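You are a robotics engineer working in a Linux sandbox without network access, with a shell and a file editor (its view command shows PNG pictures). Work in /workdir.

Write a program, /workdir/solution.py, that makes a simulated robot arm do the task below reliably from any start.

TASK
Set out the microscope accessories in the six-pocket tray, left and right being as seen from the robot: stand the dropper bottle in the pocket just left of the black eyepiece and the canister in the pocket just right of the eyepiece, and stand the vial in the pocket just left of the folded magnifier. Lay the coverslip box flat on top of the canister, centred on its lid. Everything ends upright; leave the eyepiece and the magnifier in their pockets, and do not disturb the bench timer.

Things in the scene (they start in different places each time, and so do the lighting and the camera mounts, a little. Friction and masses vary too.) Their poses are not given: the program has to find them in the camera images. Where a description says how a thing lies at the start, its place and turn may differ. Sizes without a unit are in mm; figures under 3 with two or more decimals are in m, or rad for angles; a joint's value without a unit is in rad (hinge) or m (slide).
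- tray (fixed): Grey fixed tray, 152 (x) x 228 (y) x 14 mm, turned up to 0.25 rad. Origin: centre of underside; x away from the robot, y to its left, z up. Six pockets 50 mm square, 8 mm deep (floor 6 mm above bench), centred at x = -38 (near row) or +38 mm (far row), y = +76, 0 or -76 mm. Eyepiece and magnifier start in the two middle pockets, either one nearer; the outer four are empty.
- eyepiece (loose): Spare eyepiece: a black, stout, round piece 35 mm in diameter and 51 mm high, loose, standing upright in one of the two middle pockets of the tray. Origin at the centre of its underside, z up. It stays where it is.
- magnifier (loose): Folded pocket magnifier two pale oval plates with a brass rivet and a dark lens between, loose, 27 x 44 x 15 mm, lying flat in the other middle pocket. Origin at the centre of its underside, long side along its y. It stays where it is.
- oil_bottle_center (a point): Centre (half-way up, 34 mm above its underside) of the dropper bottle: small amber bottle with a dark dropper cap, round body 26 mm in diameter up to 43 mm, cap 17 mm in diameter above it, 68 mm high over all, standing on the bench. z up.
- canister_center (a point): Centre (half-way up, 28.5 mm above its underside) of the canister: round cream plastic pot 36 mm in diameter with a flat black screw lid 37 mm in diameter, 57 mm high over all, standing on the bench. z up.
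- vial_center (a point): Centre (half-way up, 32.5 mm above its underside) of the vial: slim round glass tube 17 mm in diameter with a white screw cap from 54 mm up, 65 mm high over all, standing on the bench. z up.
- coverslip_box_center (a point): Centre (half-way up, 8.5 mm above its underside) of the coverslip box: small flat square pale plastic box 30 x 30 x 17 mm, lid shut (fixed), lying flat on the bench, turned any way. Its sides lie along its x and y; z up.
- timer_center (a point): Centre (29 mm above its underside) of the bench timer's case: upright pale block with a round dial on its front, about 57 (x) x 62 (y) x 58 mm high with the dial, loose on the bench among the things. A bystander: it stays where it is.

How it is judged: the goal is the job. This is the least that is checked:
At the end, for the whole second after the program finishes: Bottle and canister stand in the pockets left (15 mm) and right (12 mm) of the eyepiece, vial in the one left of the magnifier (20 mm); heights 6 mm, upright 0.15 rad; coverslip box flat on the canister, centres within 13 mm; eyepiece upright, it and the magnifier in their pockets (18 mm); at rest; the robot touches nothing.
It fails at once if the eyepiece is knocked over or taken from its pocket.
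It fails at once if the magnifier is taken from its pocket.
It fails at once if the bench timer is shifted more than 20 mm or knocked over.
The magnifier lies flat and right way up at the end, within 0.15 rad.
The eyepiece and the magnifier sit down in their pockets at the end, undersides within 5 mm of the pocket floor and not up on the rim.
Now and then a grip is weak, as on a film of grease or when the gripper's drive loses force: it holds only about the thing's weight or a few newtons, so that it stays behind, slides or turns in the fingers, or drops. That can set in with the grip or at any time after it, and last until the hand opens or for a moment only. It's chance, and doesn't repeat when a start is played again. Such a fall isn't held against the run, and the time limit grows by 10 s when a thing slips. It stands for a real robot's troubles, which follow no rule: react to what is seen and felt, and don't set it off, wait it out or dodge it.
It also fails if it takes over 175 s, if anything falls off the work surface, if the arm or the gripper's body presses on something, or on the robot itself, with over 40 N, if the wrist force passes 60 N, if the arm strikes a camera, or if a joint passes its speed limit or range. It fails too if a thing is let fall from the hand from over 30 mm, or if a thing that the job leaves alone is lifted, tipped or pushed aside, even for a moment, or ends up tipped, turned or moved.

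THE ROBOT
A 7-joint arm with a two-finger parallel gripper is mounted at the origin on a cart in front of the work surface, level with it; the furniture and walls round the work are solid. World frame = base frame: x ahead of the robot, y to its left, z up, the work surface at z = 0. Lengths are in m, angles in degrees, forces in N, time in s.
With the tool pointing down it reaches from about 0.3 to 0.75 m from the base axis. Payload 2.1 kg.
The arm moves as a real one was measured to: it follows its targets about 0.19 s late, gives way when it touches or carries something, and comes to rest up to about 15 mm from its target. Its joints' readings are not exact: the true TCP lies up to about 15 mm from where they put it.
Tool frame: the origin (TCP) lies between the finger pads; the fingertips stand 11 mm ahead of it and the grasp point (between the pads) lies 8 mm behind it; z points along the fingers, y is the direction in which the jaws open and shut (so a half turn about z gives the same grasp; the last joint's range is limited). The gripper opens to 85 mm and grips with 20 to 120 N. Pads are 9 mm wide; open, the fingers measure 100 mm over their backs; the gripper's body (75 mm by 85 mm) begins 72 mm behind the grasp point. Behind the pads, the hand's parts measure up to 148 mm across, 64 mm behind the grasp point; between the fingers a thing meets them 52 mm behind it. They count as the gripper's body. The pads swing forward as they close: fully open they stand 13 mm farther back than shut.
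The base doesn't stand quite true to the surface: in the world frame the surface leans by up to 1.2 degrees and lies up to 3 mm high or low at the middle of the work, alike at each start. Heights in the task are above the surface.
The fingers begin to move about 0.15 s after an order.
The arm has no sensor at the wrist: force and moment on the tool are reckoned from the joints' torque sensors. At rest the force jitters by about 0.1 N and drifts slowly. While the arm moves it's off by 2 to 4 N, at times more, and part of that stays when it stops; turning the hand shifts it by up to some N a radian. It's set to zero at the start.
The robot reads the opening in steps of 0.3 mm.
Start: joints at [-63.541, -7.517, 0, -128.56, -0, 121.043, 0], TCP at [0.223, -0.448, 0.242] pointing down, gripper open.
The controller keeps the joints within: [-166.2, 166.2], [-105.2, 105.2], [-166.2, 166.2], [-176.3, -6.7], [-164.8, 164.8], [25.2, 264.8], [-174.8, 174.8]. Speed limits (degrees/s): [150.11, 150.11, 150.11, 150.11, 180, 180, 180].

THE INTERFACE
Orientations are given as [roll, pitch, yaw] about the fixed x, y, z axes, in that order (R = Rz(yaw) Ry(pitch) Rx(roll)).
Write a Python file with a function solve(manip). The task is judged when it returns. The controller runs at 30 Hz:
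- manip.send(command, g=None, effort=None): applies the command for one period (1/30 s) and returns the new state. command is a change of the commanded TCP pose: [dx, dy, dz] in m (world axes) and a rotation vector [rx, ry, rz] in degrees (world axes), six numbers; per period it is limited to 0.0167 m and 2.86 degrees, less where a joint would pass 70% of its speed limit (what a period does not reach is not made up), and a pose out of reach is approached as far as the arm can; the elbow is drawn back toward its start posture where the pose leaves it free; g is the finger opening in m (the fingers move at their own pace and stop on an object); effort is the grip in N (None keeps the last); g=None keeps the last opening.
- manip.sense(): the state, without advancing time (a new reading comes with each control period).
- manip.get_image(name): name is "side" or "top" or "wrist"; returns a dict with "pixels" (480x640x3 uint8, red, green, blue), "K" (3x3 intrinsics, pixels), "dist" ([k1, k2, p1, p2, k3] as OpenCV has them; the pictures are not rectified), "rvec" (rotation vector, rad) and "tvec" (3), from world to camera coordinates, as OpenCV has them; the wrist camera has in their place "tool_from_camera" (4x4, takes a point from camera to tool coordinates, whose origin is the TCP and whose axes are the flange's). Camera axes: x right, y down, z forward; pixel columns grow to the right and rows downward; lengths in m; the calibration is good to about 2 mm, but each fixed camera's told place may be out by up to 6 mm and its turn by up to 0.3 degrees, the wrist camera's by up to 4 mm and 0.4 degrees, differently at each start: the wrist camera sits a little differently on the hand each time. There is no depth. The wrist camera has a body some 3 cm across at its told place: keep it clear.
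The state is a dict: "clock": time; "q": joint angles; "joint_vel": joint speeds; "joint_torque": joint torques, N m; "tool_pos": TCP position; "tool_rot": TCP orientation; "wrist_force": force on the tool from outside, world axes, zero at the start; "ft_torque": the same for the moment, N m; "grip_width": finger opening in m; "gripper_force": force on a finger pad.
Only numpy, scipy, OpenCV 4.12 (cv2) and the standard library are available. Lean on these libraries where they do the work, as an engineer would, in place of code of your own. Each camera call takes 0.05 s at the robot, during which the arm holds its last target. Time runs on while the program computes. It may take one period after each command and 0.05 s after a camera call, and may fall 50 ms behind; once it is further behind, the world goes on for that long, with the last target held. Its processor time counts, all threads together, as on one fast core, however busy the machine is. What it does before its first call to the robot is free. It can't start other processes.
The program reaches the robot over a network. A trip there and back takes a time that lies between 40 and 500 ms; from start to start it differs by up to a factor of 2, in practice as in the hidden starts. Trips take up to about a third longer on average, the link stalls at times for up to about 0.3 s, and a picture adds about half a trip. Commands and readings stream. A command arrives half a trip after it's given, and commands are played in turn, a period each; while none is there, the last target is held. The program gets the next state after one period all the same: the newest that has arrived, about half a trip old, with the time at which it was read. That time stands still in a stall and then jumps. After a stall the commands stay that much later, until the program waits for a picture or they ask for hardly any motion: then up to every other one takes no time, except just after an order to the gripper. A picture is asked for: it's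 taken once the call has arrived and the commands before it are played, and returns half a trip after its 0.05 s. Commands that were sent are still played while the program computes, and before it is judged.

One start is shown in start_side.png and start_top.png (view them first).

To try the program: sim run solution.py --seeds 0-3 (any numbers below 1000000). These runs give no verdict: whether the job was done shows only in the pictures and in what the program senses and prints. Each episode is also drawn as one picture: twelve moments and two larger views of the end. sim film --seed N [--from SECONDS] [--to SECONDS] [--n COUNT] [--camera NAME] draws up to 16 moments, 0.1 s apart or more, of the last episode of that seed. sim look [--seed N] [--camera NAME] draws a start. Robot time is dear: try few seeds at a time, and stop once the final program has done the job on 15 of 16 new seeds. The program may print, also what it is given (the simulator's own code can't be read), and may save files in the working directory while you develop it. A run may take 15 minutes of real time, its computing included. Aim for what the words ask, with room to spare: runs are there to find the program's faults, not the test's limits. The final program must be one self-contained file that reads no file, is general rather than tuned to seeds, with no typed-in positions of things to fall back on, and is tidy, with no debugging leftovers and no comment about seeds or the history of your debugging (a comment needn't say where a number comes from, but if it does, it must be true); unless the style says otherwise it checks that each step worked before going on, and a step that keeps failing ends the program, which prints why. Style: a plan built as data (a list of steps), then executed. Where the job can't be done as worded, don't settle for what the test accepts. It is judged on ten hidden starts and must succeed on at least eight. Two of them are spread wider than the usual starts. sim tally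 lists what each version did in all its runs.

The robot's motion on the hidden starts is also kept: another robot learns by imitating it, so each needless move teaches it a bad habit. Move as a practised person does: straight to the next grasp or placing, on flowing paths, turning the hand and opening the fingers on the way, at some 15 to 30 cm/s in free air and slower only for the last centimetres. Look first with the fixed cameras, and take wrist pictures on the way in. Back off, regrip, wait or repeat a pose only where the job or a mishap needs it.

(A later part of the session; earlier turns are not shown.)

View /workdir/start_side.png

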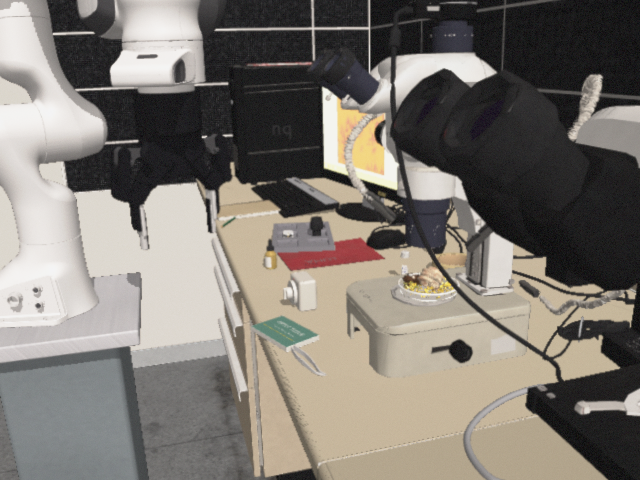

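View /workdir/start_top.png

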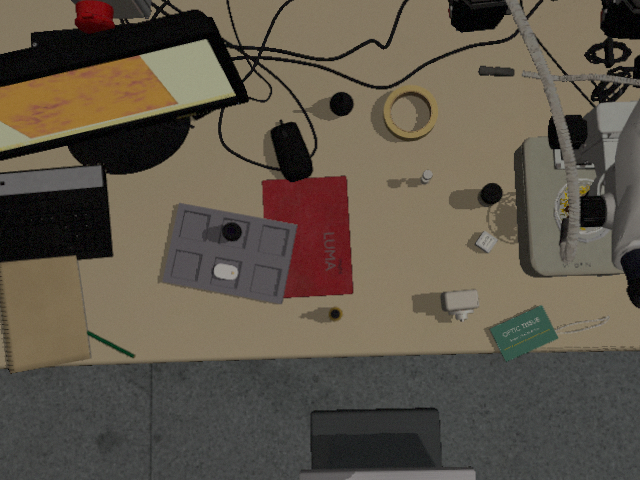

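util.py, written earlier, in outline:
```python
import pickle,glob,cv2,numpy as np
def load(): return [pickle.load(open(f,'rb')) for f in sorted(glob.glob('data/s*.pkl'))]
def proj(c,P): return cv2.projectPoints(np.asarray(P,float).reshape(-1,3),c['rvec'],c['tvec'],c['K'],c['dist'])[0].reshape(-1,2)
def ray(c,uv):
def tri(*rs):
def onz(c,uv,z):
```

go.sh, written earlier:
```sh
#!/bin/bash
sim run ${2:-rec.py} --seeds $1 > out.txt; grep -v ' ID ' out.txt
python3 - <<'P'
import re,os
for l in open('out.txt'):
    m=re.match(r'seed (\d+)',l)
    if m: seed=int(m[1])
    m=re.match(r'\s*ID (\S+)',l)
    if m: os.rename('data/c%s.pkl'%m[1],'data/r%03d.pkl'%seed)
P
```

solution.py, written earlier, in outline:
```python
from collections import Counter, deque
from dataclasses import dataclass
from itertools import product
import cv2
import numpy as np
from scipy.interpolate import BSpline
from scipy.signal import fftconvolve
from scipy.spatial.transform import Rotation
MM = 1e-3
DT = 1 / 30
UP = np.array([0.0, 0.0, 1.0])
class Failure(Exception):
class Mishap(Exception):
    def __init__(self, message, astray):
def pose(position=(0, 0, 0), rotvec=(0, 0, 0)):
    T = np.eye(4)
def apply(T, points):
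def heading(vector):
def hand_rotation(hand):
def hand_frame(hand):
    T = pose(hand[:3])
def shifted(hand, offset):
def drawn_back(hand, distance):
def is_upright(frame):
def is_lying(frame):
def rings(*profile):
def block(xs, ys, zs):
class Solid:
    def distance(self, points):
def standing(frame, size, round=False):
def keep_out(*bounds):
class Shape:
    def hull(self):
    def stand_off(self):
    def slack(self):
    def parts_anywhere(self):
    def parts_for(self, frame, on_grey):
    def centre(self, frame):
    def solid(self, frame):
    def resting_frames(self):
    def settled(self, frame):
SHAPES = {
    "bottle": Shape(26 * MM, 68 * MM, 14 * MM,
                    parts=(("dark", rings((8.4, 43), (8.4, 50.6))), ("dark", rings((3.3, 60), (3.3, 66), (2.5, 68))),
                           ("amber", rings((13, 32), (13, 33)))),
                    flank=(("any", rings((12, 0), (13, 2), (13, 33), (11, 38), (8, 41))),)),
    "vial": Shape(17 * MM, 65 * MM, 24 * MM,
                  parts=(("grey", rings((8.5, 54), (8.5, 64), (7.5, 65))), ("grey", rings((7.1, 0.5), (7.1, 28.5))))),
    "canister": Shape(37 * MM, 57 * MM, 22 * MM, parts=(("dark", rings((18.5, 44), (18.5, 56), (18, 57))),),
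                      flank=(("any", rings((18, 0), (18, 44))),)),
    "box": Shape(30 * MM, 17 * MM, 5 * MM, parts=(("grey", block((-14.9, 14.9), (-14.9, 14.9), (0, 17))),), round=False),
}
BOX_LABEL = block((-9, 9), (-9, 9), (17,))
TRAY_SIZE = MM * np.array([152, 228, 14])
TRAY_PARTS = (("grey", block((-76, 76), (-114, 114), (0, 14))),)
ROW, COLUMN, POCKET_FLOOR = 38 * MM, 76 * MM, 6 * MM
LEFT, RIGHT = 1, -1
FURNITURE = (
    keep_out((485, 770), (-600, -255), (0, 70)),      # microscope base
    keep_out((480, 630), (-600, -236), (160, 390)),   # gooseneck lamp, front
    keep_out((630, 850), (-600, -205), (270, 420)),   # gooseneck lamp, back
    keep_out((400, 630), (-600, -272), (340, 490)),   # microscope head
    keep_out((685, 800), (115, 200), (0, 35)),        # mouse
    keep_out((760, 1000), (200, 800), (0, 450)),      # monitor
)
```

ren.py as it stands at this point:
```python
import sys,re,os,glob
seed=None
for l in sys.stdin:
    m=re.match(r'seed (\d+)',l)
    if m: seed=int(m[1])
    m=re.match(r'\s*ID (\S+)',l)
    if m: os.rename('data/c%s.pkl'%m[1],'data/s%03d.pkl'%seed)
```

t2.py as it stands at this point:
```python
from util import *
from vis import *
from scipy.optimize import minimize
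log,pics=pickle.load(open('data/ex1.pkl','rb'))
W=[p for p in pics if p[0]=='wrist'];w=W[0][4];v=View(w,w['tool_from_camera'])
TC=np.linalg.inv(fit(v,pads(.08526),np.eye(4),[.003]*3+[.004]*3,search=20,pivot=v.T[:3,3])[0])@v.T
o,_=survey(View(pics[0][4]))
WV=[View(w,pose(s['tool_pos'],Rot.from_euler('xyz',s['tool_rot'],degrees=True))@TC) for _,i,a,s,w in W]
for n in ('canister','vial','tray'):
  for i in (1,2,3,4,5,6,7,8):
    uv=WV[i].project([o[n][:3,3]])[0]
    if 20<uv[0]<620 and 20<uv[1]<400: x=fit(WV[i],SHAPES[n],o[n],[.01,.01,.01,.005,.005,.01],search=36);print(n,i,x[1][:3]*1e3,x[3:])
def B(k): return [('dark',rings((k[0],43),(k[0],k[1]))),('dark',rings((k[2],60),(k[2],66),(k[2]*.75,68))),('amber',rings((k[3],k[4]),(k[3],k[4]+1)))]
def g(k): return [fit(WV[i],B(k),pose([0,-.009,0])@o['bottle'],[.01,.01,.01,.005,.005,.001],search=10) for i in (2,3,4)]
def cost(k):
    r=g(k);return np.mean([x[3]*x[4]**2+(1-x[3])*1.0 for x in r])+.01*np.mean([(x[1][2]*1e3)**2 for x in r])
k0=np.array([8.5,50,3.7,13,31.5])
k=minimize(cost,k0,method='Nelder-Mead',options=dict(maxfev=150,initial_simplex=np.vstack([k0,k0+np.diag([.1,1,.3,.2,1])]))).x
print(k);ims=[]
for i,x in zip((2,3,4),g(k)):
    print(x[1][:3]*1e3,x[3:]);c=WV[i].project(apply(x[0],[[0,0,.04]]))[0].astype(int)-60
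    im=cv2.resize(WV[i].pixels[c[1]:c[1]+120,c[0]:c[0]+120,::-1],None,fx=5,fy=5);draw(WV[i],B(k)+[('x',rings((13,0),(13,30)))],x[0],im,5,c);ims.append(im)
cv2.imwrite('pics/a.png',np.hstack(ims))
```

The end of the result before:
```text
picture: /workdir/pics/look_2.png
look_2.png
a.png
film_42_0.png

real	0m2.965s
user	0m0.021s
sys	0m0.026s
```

```bash
cd /workdir && mkdir -p looks; for s in $(seq 200 279); do f=$(sim look --seed $s --camera top | sed 's/picture: //'); mv $f looks/$s.png; done; cat > det.py <<'E'
from util import *
import solution as S
D=load();ims=[];P=[]
def cal(im):
    # calibration of the recorded start whose fixed background matches best
    g=lambda p:np.float32(cv2.Canny(p,60,150)[:, 470:]>0)
    k=max(range(len(D)),key=lambda k:(cv2.GaussianBlur(g(D[k]['top']['pixels']),(0,0),2)*cv2.GaussianBlur(g(im),(0,0),2)).sum());return D[k]['top']
for f in sorted(glob.glob('looks/*.png')):
    im=cv2.imread(f);px=im[:,:,::-1].copy();v=S.View(dict(cal(px),pixels=px))
    try:
        sc=S.Scene(v)
        for n,fr in sc.things.items():
            p=v.project(S.SHAPES[n].centre(fr)[None])[0][0];cv2.putText(im,n[:3],(int(p[0])+12,int(p[1])+4),0,.45,(255,0,0));cv2.circle(im,np.int32(p),1,(0,0,255),-1)
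        for n,c in (('eyepiece','E'),('timer','T')):
            p=v.project(sc.bystanders[n].frame[None,:3,3])[0][0];cv2.putText(im,c,(int(p[0])-5,int(p[1])+5),0,.5,(0,200,0),2)
        cv2.polylines(im,[cv2.convexHull(np.int32(v.project(S.apply(sc.tray,S.TRAY_PARTS[0][1]))[0]))],True,(0,200,0))
        P.append([*sc.tray[:2,3],S.heading(sc.tray[:3,0]),*np.ravel([sc.things[n][:2,3] for n in S.SHAPES]),*sc.bystanders['timer'].frame[:2,3]])
    except S.Failure as e: print(f,e)
    im=im[130:330,70:510].copy();cv2.putText(im,f[6:9],(3,14),0,.5,(0,0,255));ims.append(im)
P=np.array(P);print(P.min(0),P.max(0),sep='\n')
for j in range(0,len(ims),40): cv2.imwrite('pics/d%d.png'%(j//40),np.vstack([np.hstack(ims[i:i+5]) for i in range(j,j+40,5)]))
E
python3 -c "
import cv2;print(cv2.imread('looks/200.png').shape)"; python3 det.py
```

```text
(480, 640, 3)
looks/232.png the tray is not to be seen on the bench
looks/236.png the tray is not to be seen on the bench
looks/242.png the vial is not to be seen on the bench
looks/257.png the box is not to be seen on the bench
looks/266.png the tray is not to be seen on the bench
[ 0.4305  0.1263 -0.2601  0.3869 -0.2101  0.4013 -0.2211  0.416  -0.2162  0.407  -0.2044  0.4015 -0.1941]
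[0.6282 0.3757 0.2386 0.7153 0.0769 0.6878 0.1218 0.7287 0.1244 0.713  0.1256 0.7782 0.1403]
```

View /workdir/pics/d0.png

View /workdir/pics/d1.png

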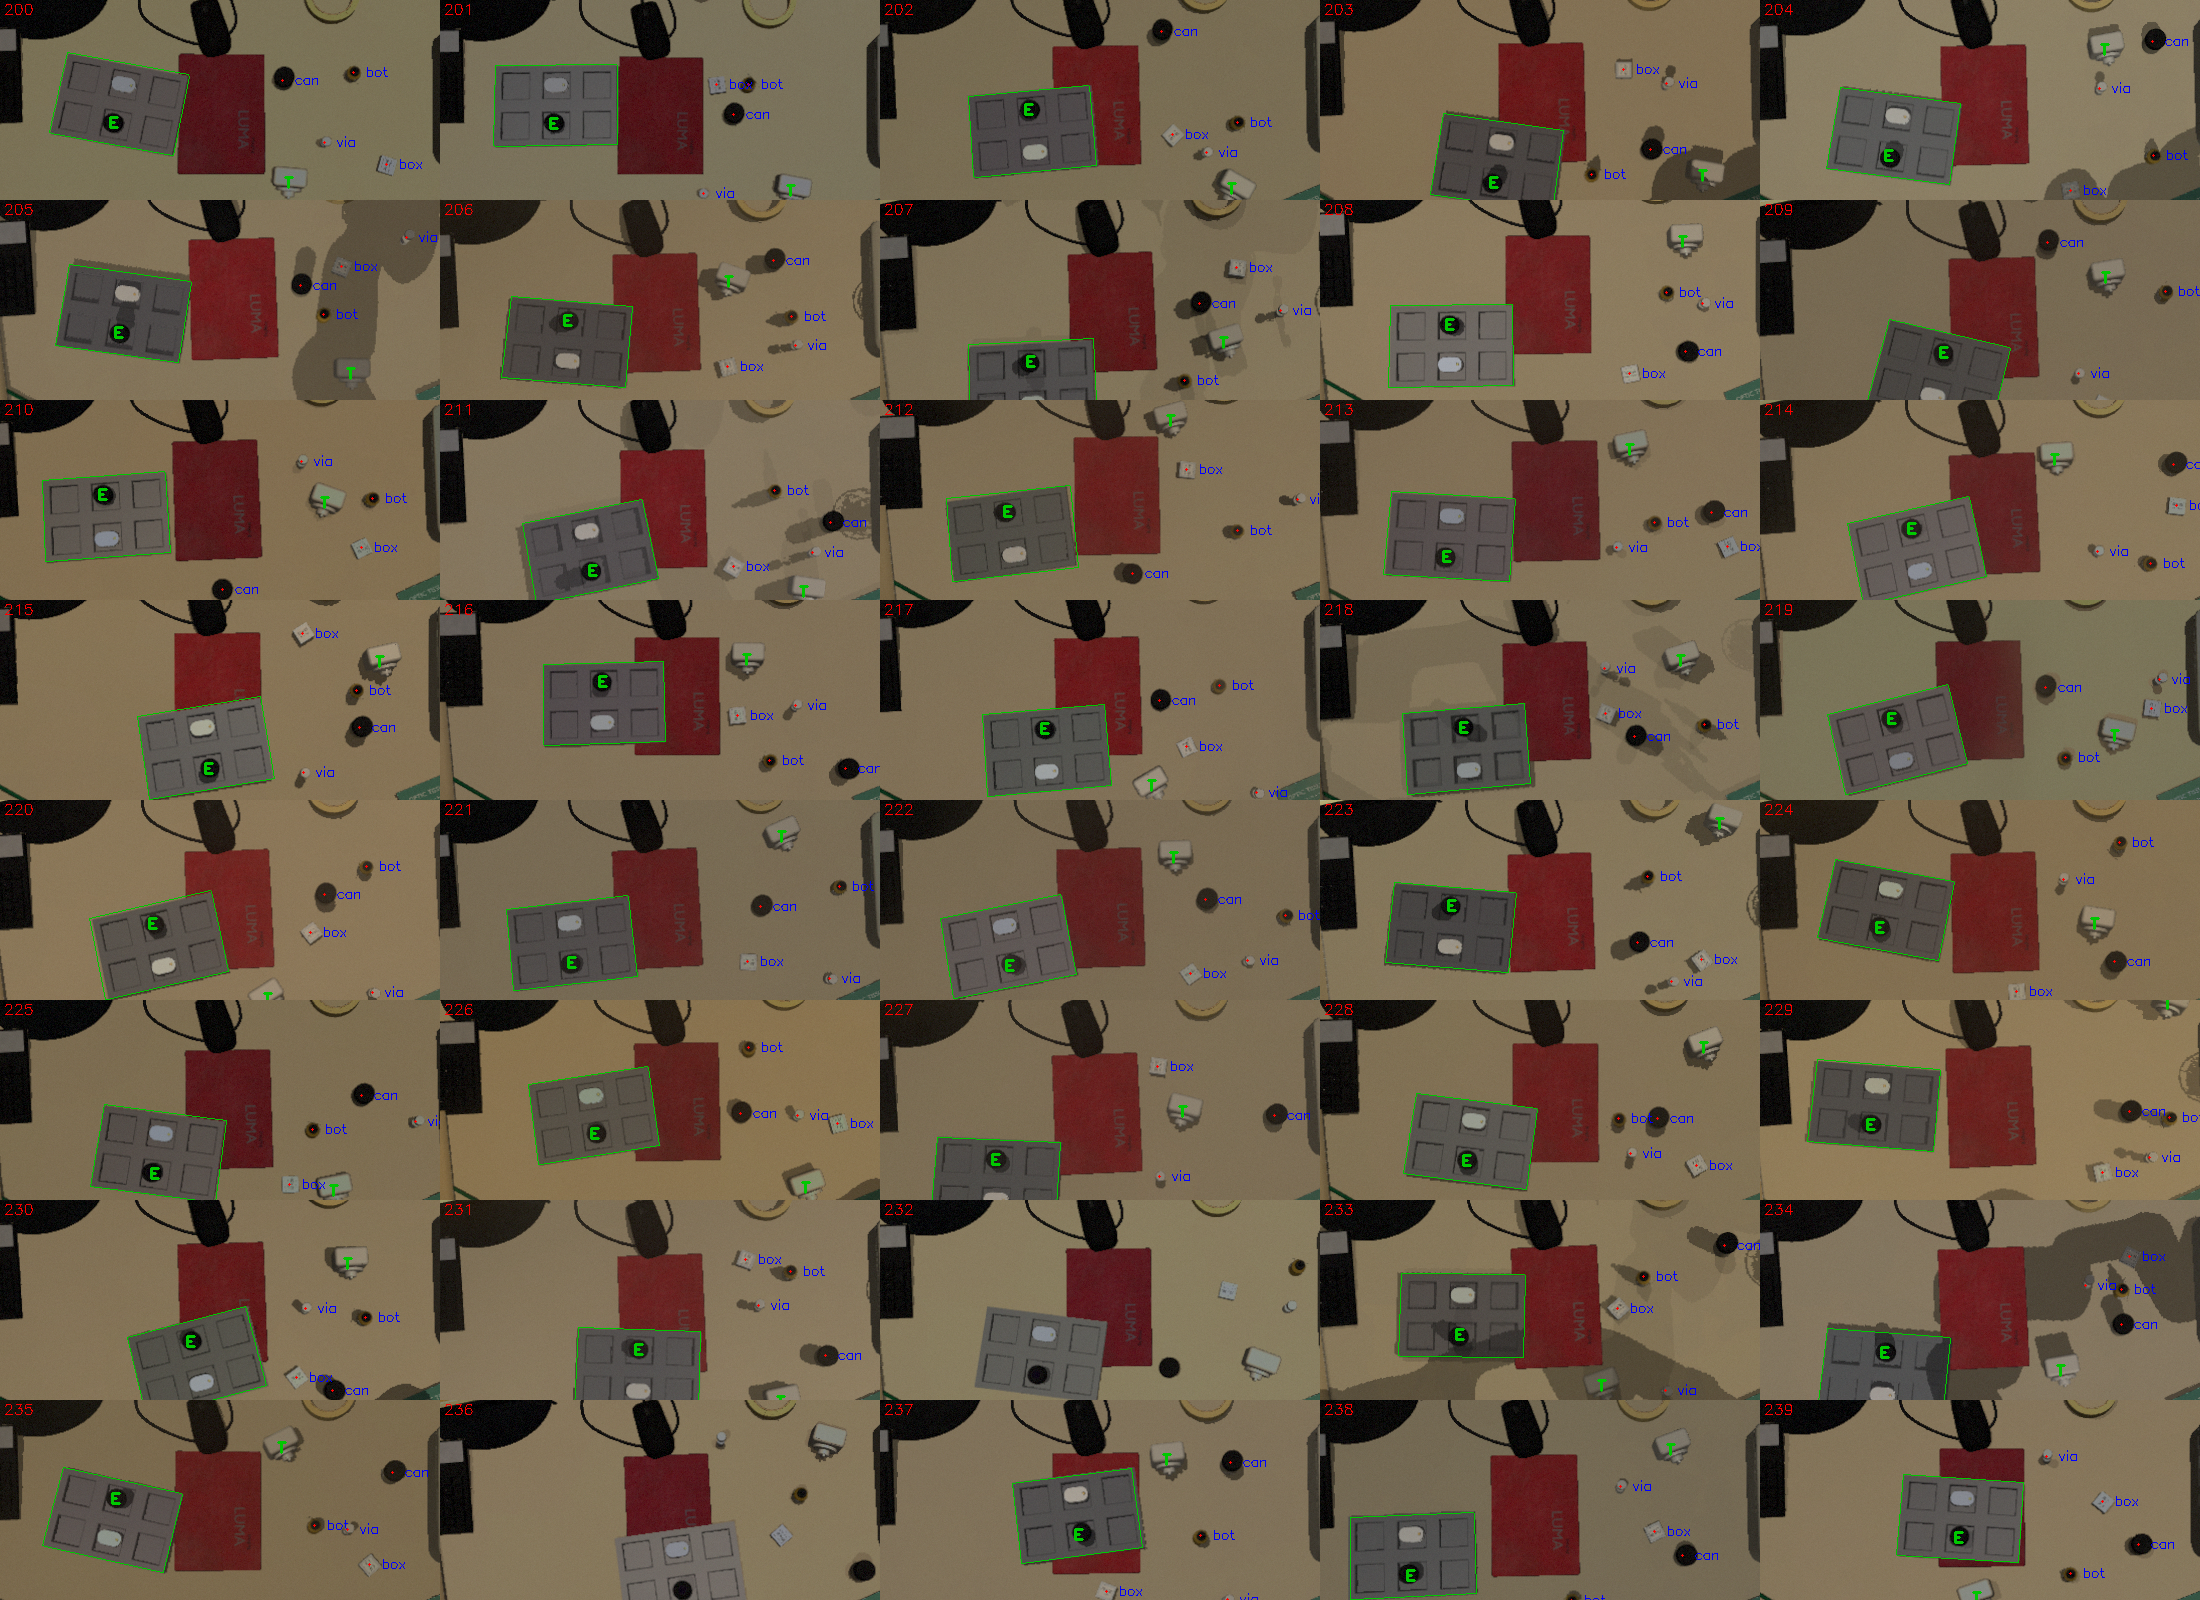

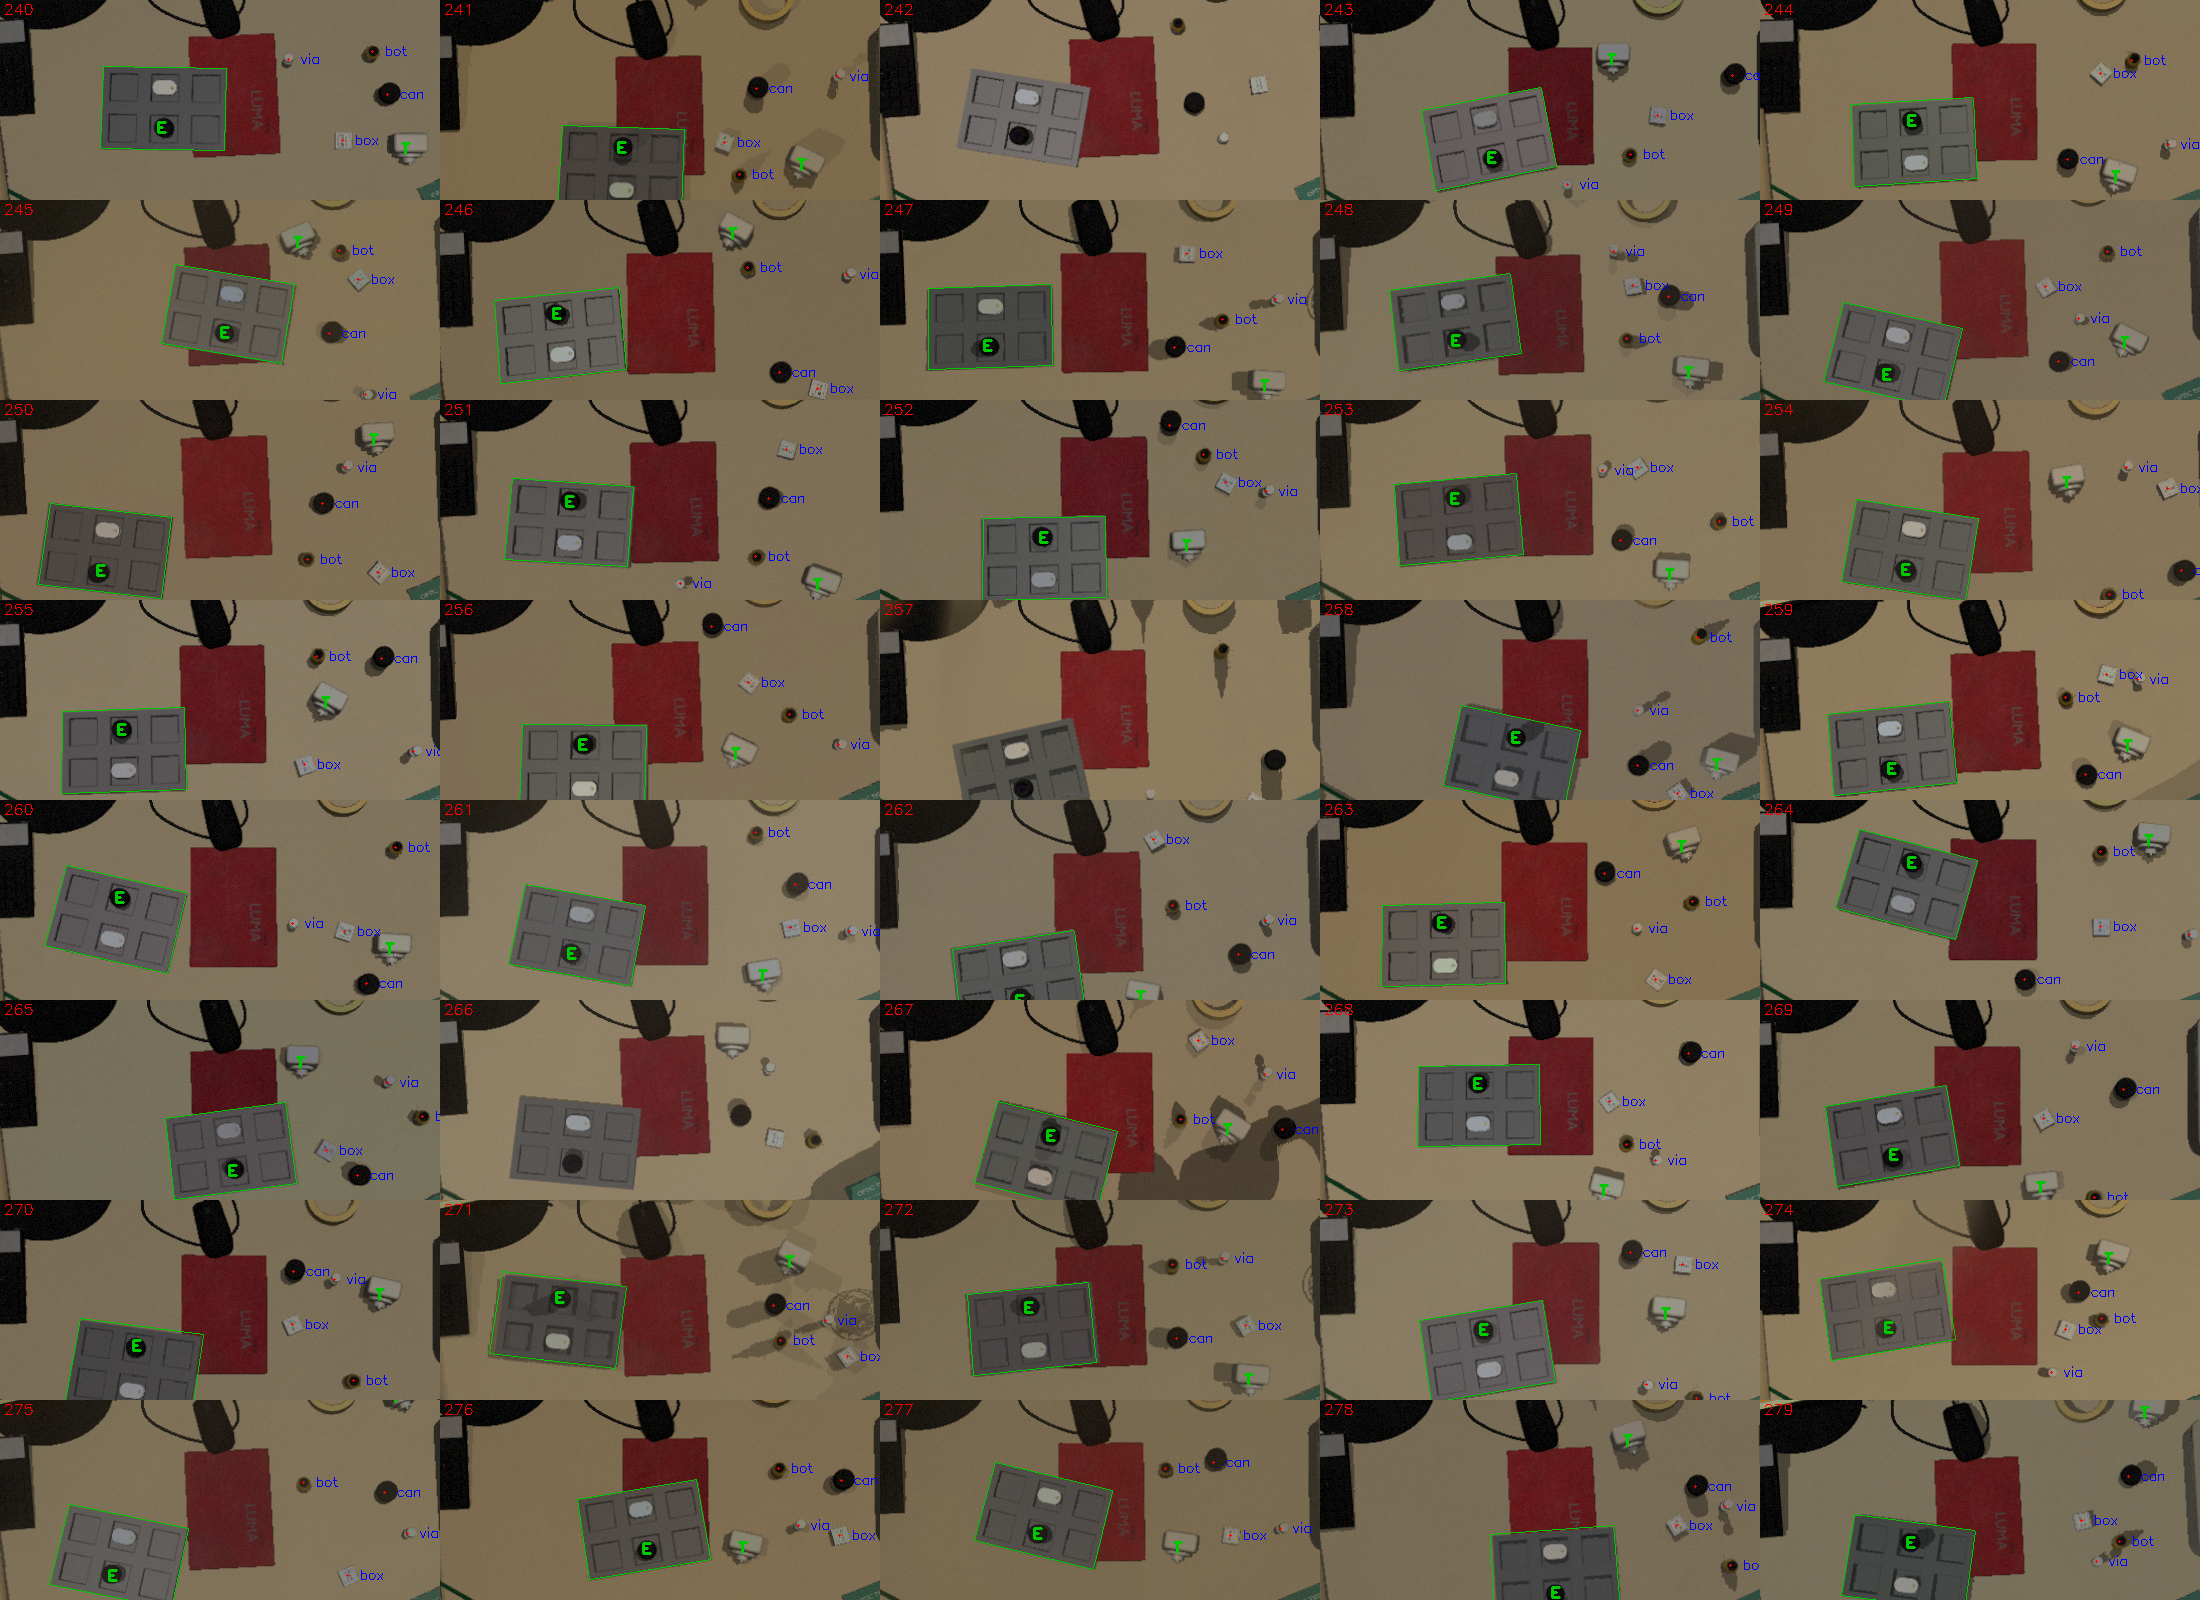

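```bash
cd /workdir && cat > cap2.py <<'E'
import pickle
def solve(m):
    d=dict(s=m.sense(),top=m.get_image('top'),wrist=m.get_image('wrist'));h='%.5f'%d['top']['tvec'][0]
    pickle.dump(d,open('data/c%s.pkl'%h,'wb'));print('ID',h)
E
for s in 232 236 242 257 266 279 275 229 209 246 227 238; do ./go.sh $s cap2.py >/dev/null; mv data/r$s.pkl data/s$s.pkl; done; cat > det2.py <<'E'
from util import *
import solution as S
ims=[]
for f in sorted(glob.glob('data/s2*.pkl')):
    c=pickle.load(open(f,'rb'))['top'];im=c['pixels'][:,:,::-1].copy();v=S.View(c);im=cv2.convertScaleAbs(im,alpha=1.4)
    try:
        sc=S.Scene(v)
        for n,fr in sc.things.items():
            p=v.project(S.SHAPES[n].centre(fr)[None])[0][0];cv2.putText(im,n[:3],(int(p[0])+12,int(p[1])+4),0,.45,(255,0,0));cv2.circle(im,np.int32(p),1,(0,0,255),-1)
        for n,c in (('eyepiece','E'),('timer','T')):
            p=v.project(sc.bystanders[n].frame[None,:3,3])[0][0];cv2.putText(im,c,(int(p[0])-5,int(p[1])+5),0,.5,(0,200,0),2)
        cv2.polylines(im,[cv2.convexHull(np.int32(v.project(S.apply(sc.tray,S.TRAY_PARTS[0][1]))[0]))],True,(0,200,0))
        print(f,np.round(np.r_[sc.tray[:2,3],np.ravel([sc.things[n][:2,3] for n in S.SHAPES]),sc.bystanders['timer'].frame[:2,3]]*1e3))
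    except S.Failure as e: print(f,e)
    b=S.BenchMap(v);cs=cv2.findContours(np.uint8(b.open),cv2.RETR_LIST,cv2.CHAIN_APPROX_NONE)[0][0][:,0]
    cv2.polylines(im,[np.int32(v.project(b.points[cs[:,1],cs[:,0]])[0])],True,(0,255,255))
    im=im[60:400,40:560].copy();cv2.putText(im,f[6:9],(3,14),0,.5,(0,0,255));ims.append(im)
cv2.imwrite('pics/a.png',np.vstack([np.hstack(ims[i:i+4]) for i in range(0,len(ims),4)]))
E
python3 det2.py
```

View /workdir/pics/a.png

```text
data/s209.pkl [ 474.  225.  617. -188.  471.  -27.  713.   23.  415.  -70.  646.  -83.]
data/s227.pkl [ 451.  315.  386. -156.  450.   15.  558. -198.  659.   12.  568.  -31.]
data/s229.pkl [ 583.  352.  547. -190.  475. -151.  560. -117.  451.  -67.  761. -197.]
data/s232.pkl [ 486.  257.  649. -214.  575. -200.  461.   19.  609.  -91.  467. -145.]
data/s236.pkl [ 477.  110.  611. -119.  717.   27.  464. -217.  537.  -82.  707. -170.]
data/s238.pkl [ 495.  358.  412.   65.  618.  -24.  494. -138.  538.  -86.  688. -118.]
data/s242.pkl the vial is not to be seen on the bench
data/s246.pkl [ 546.  334.  669.  -13.  655. -195.  477.  -69.  449. -140.  732.   13.]
data/s257.pkl the box is not to be seen on the bench
data/s266.pkl [ 499.  302.  490. -140.  624.  -61.  539.   -5.  497.  -70.  678.    4.]
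data/s275.pkl the vial is not to be seen on the bench
data/s279.pkl [ 496.  270.  523. -125.  486.  -80.  644. -148.  566.  -59.  766. -185.]
```

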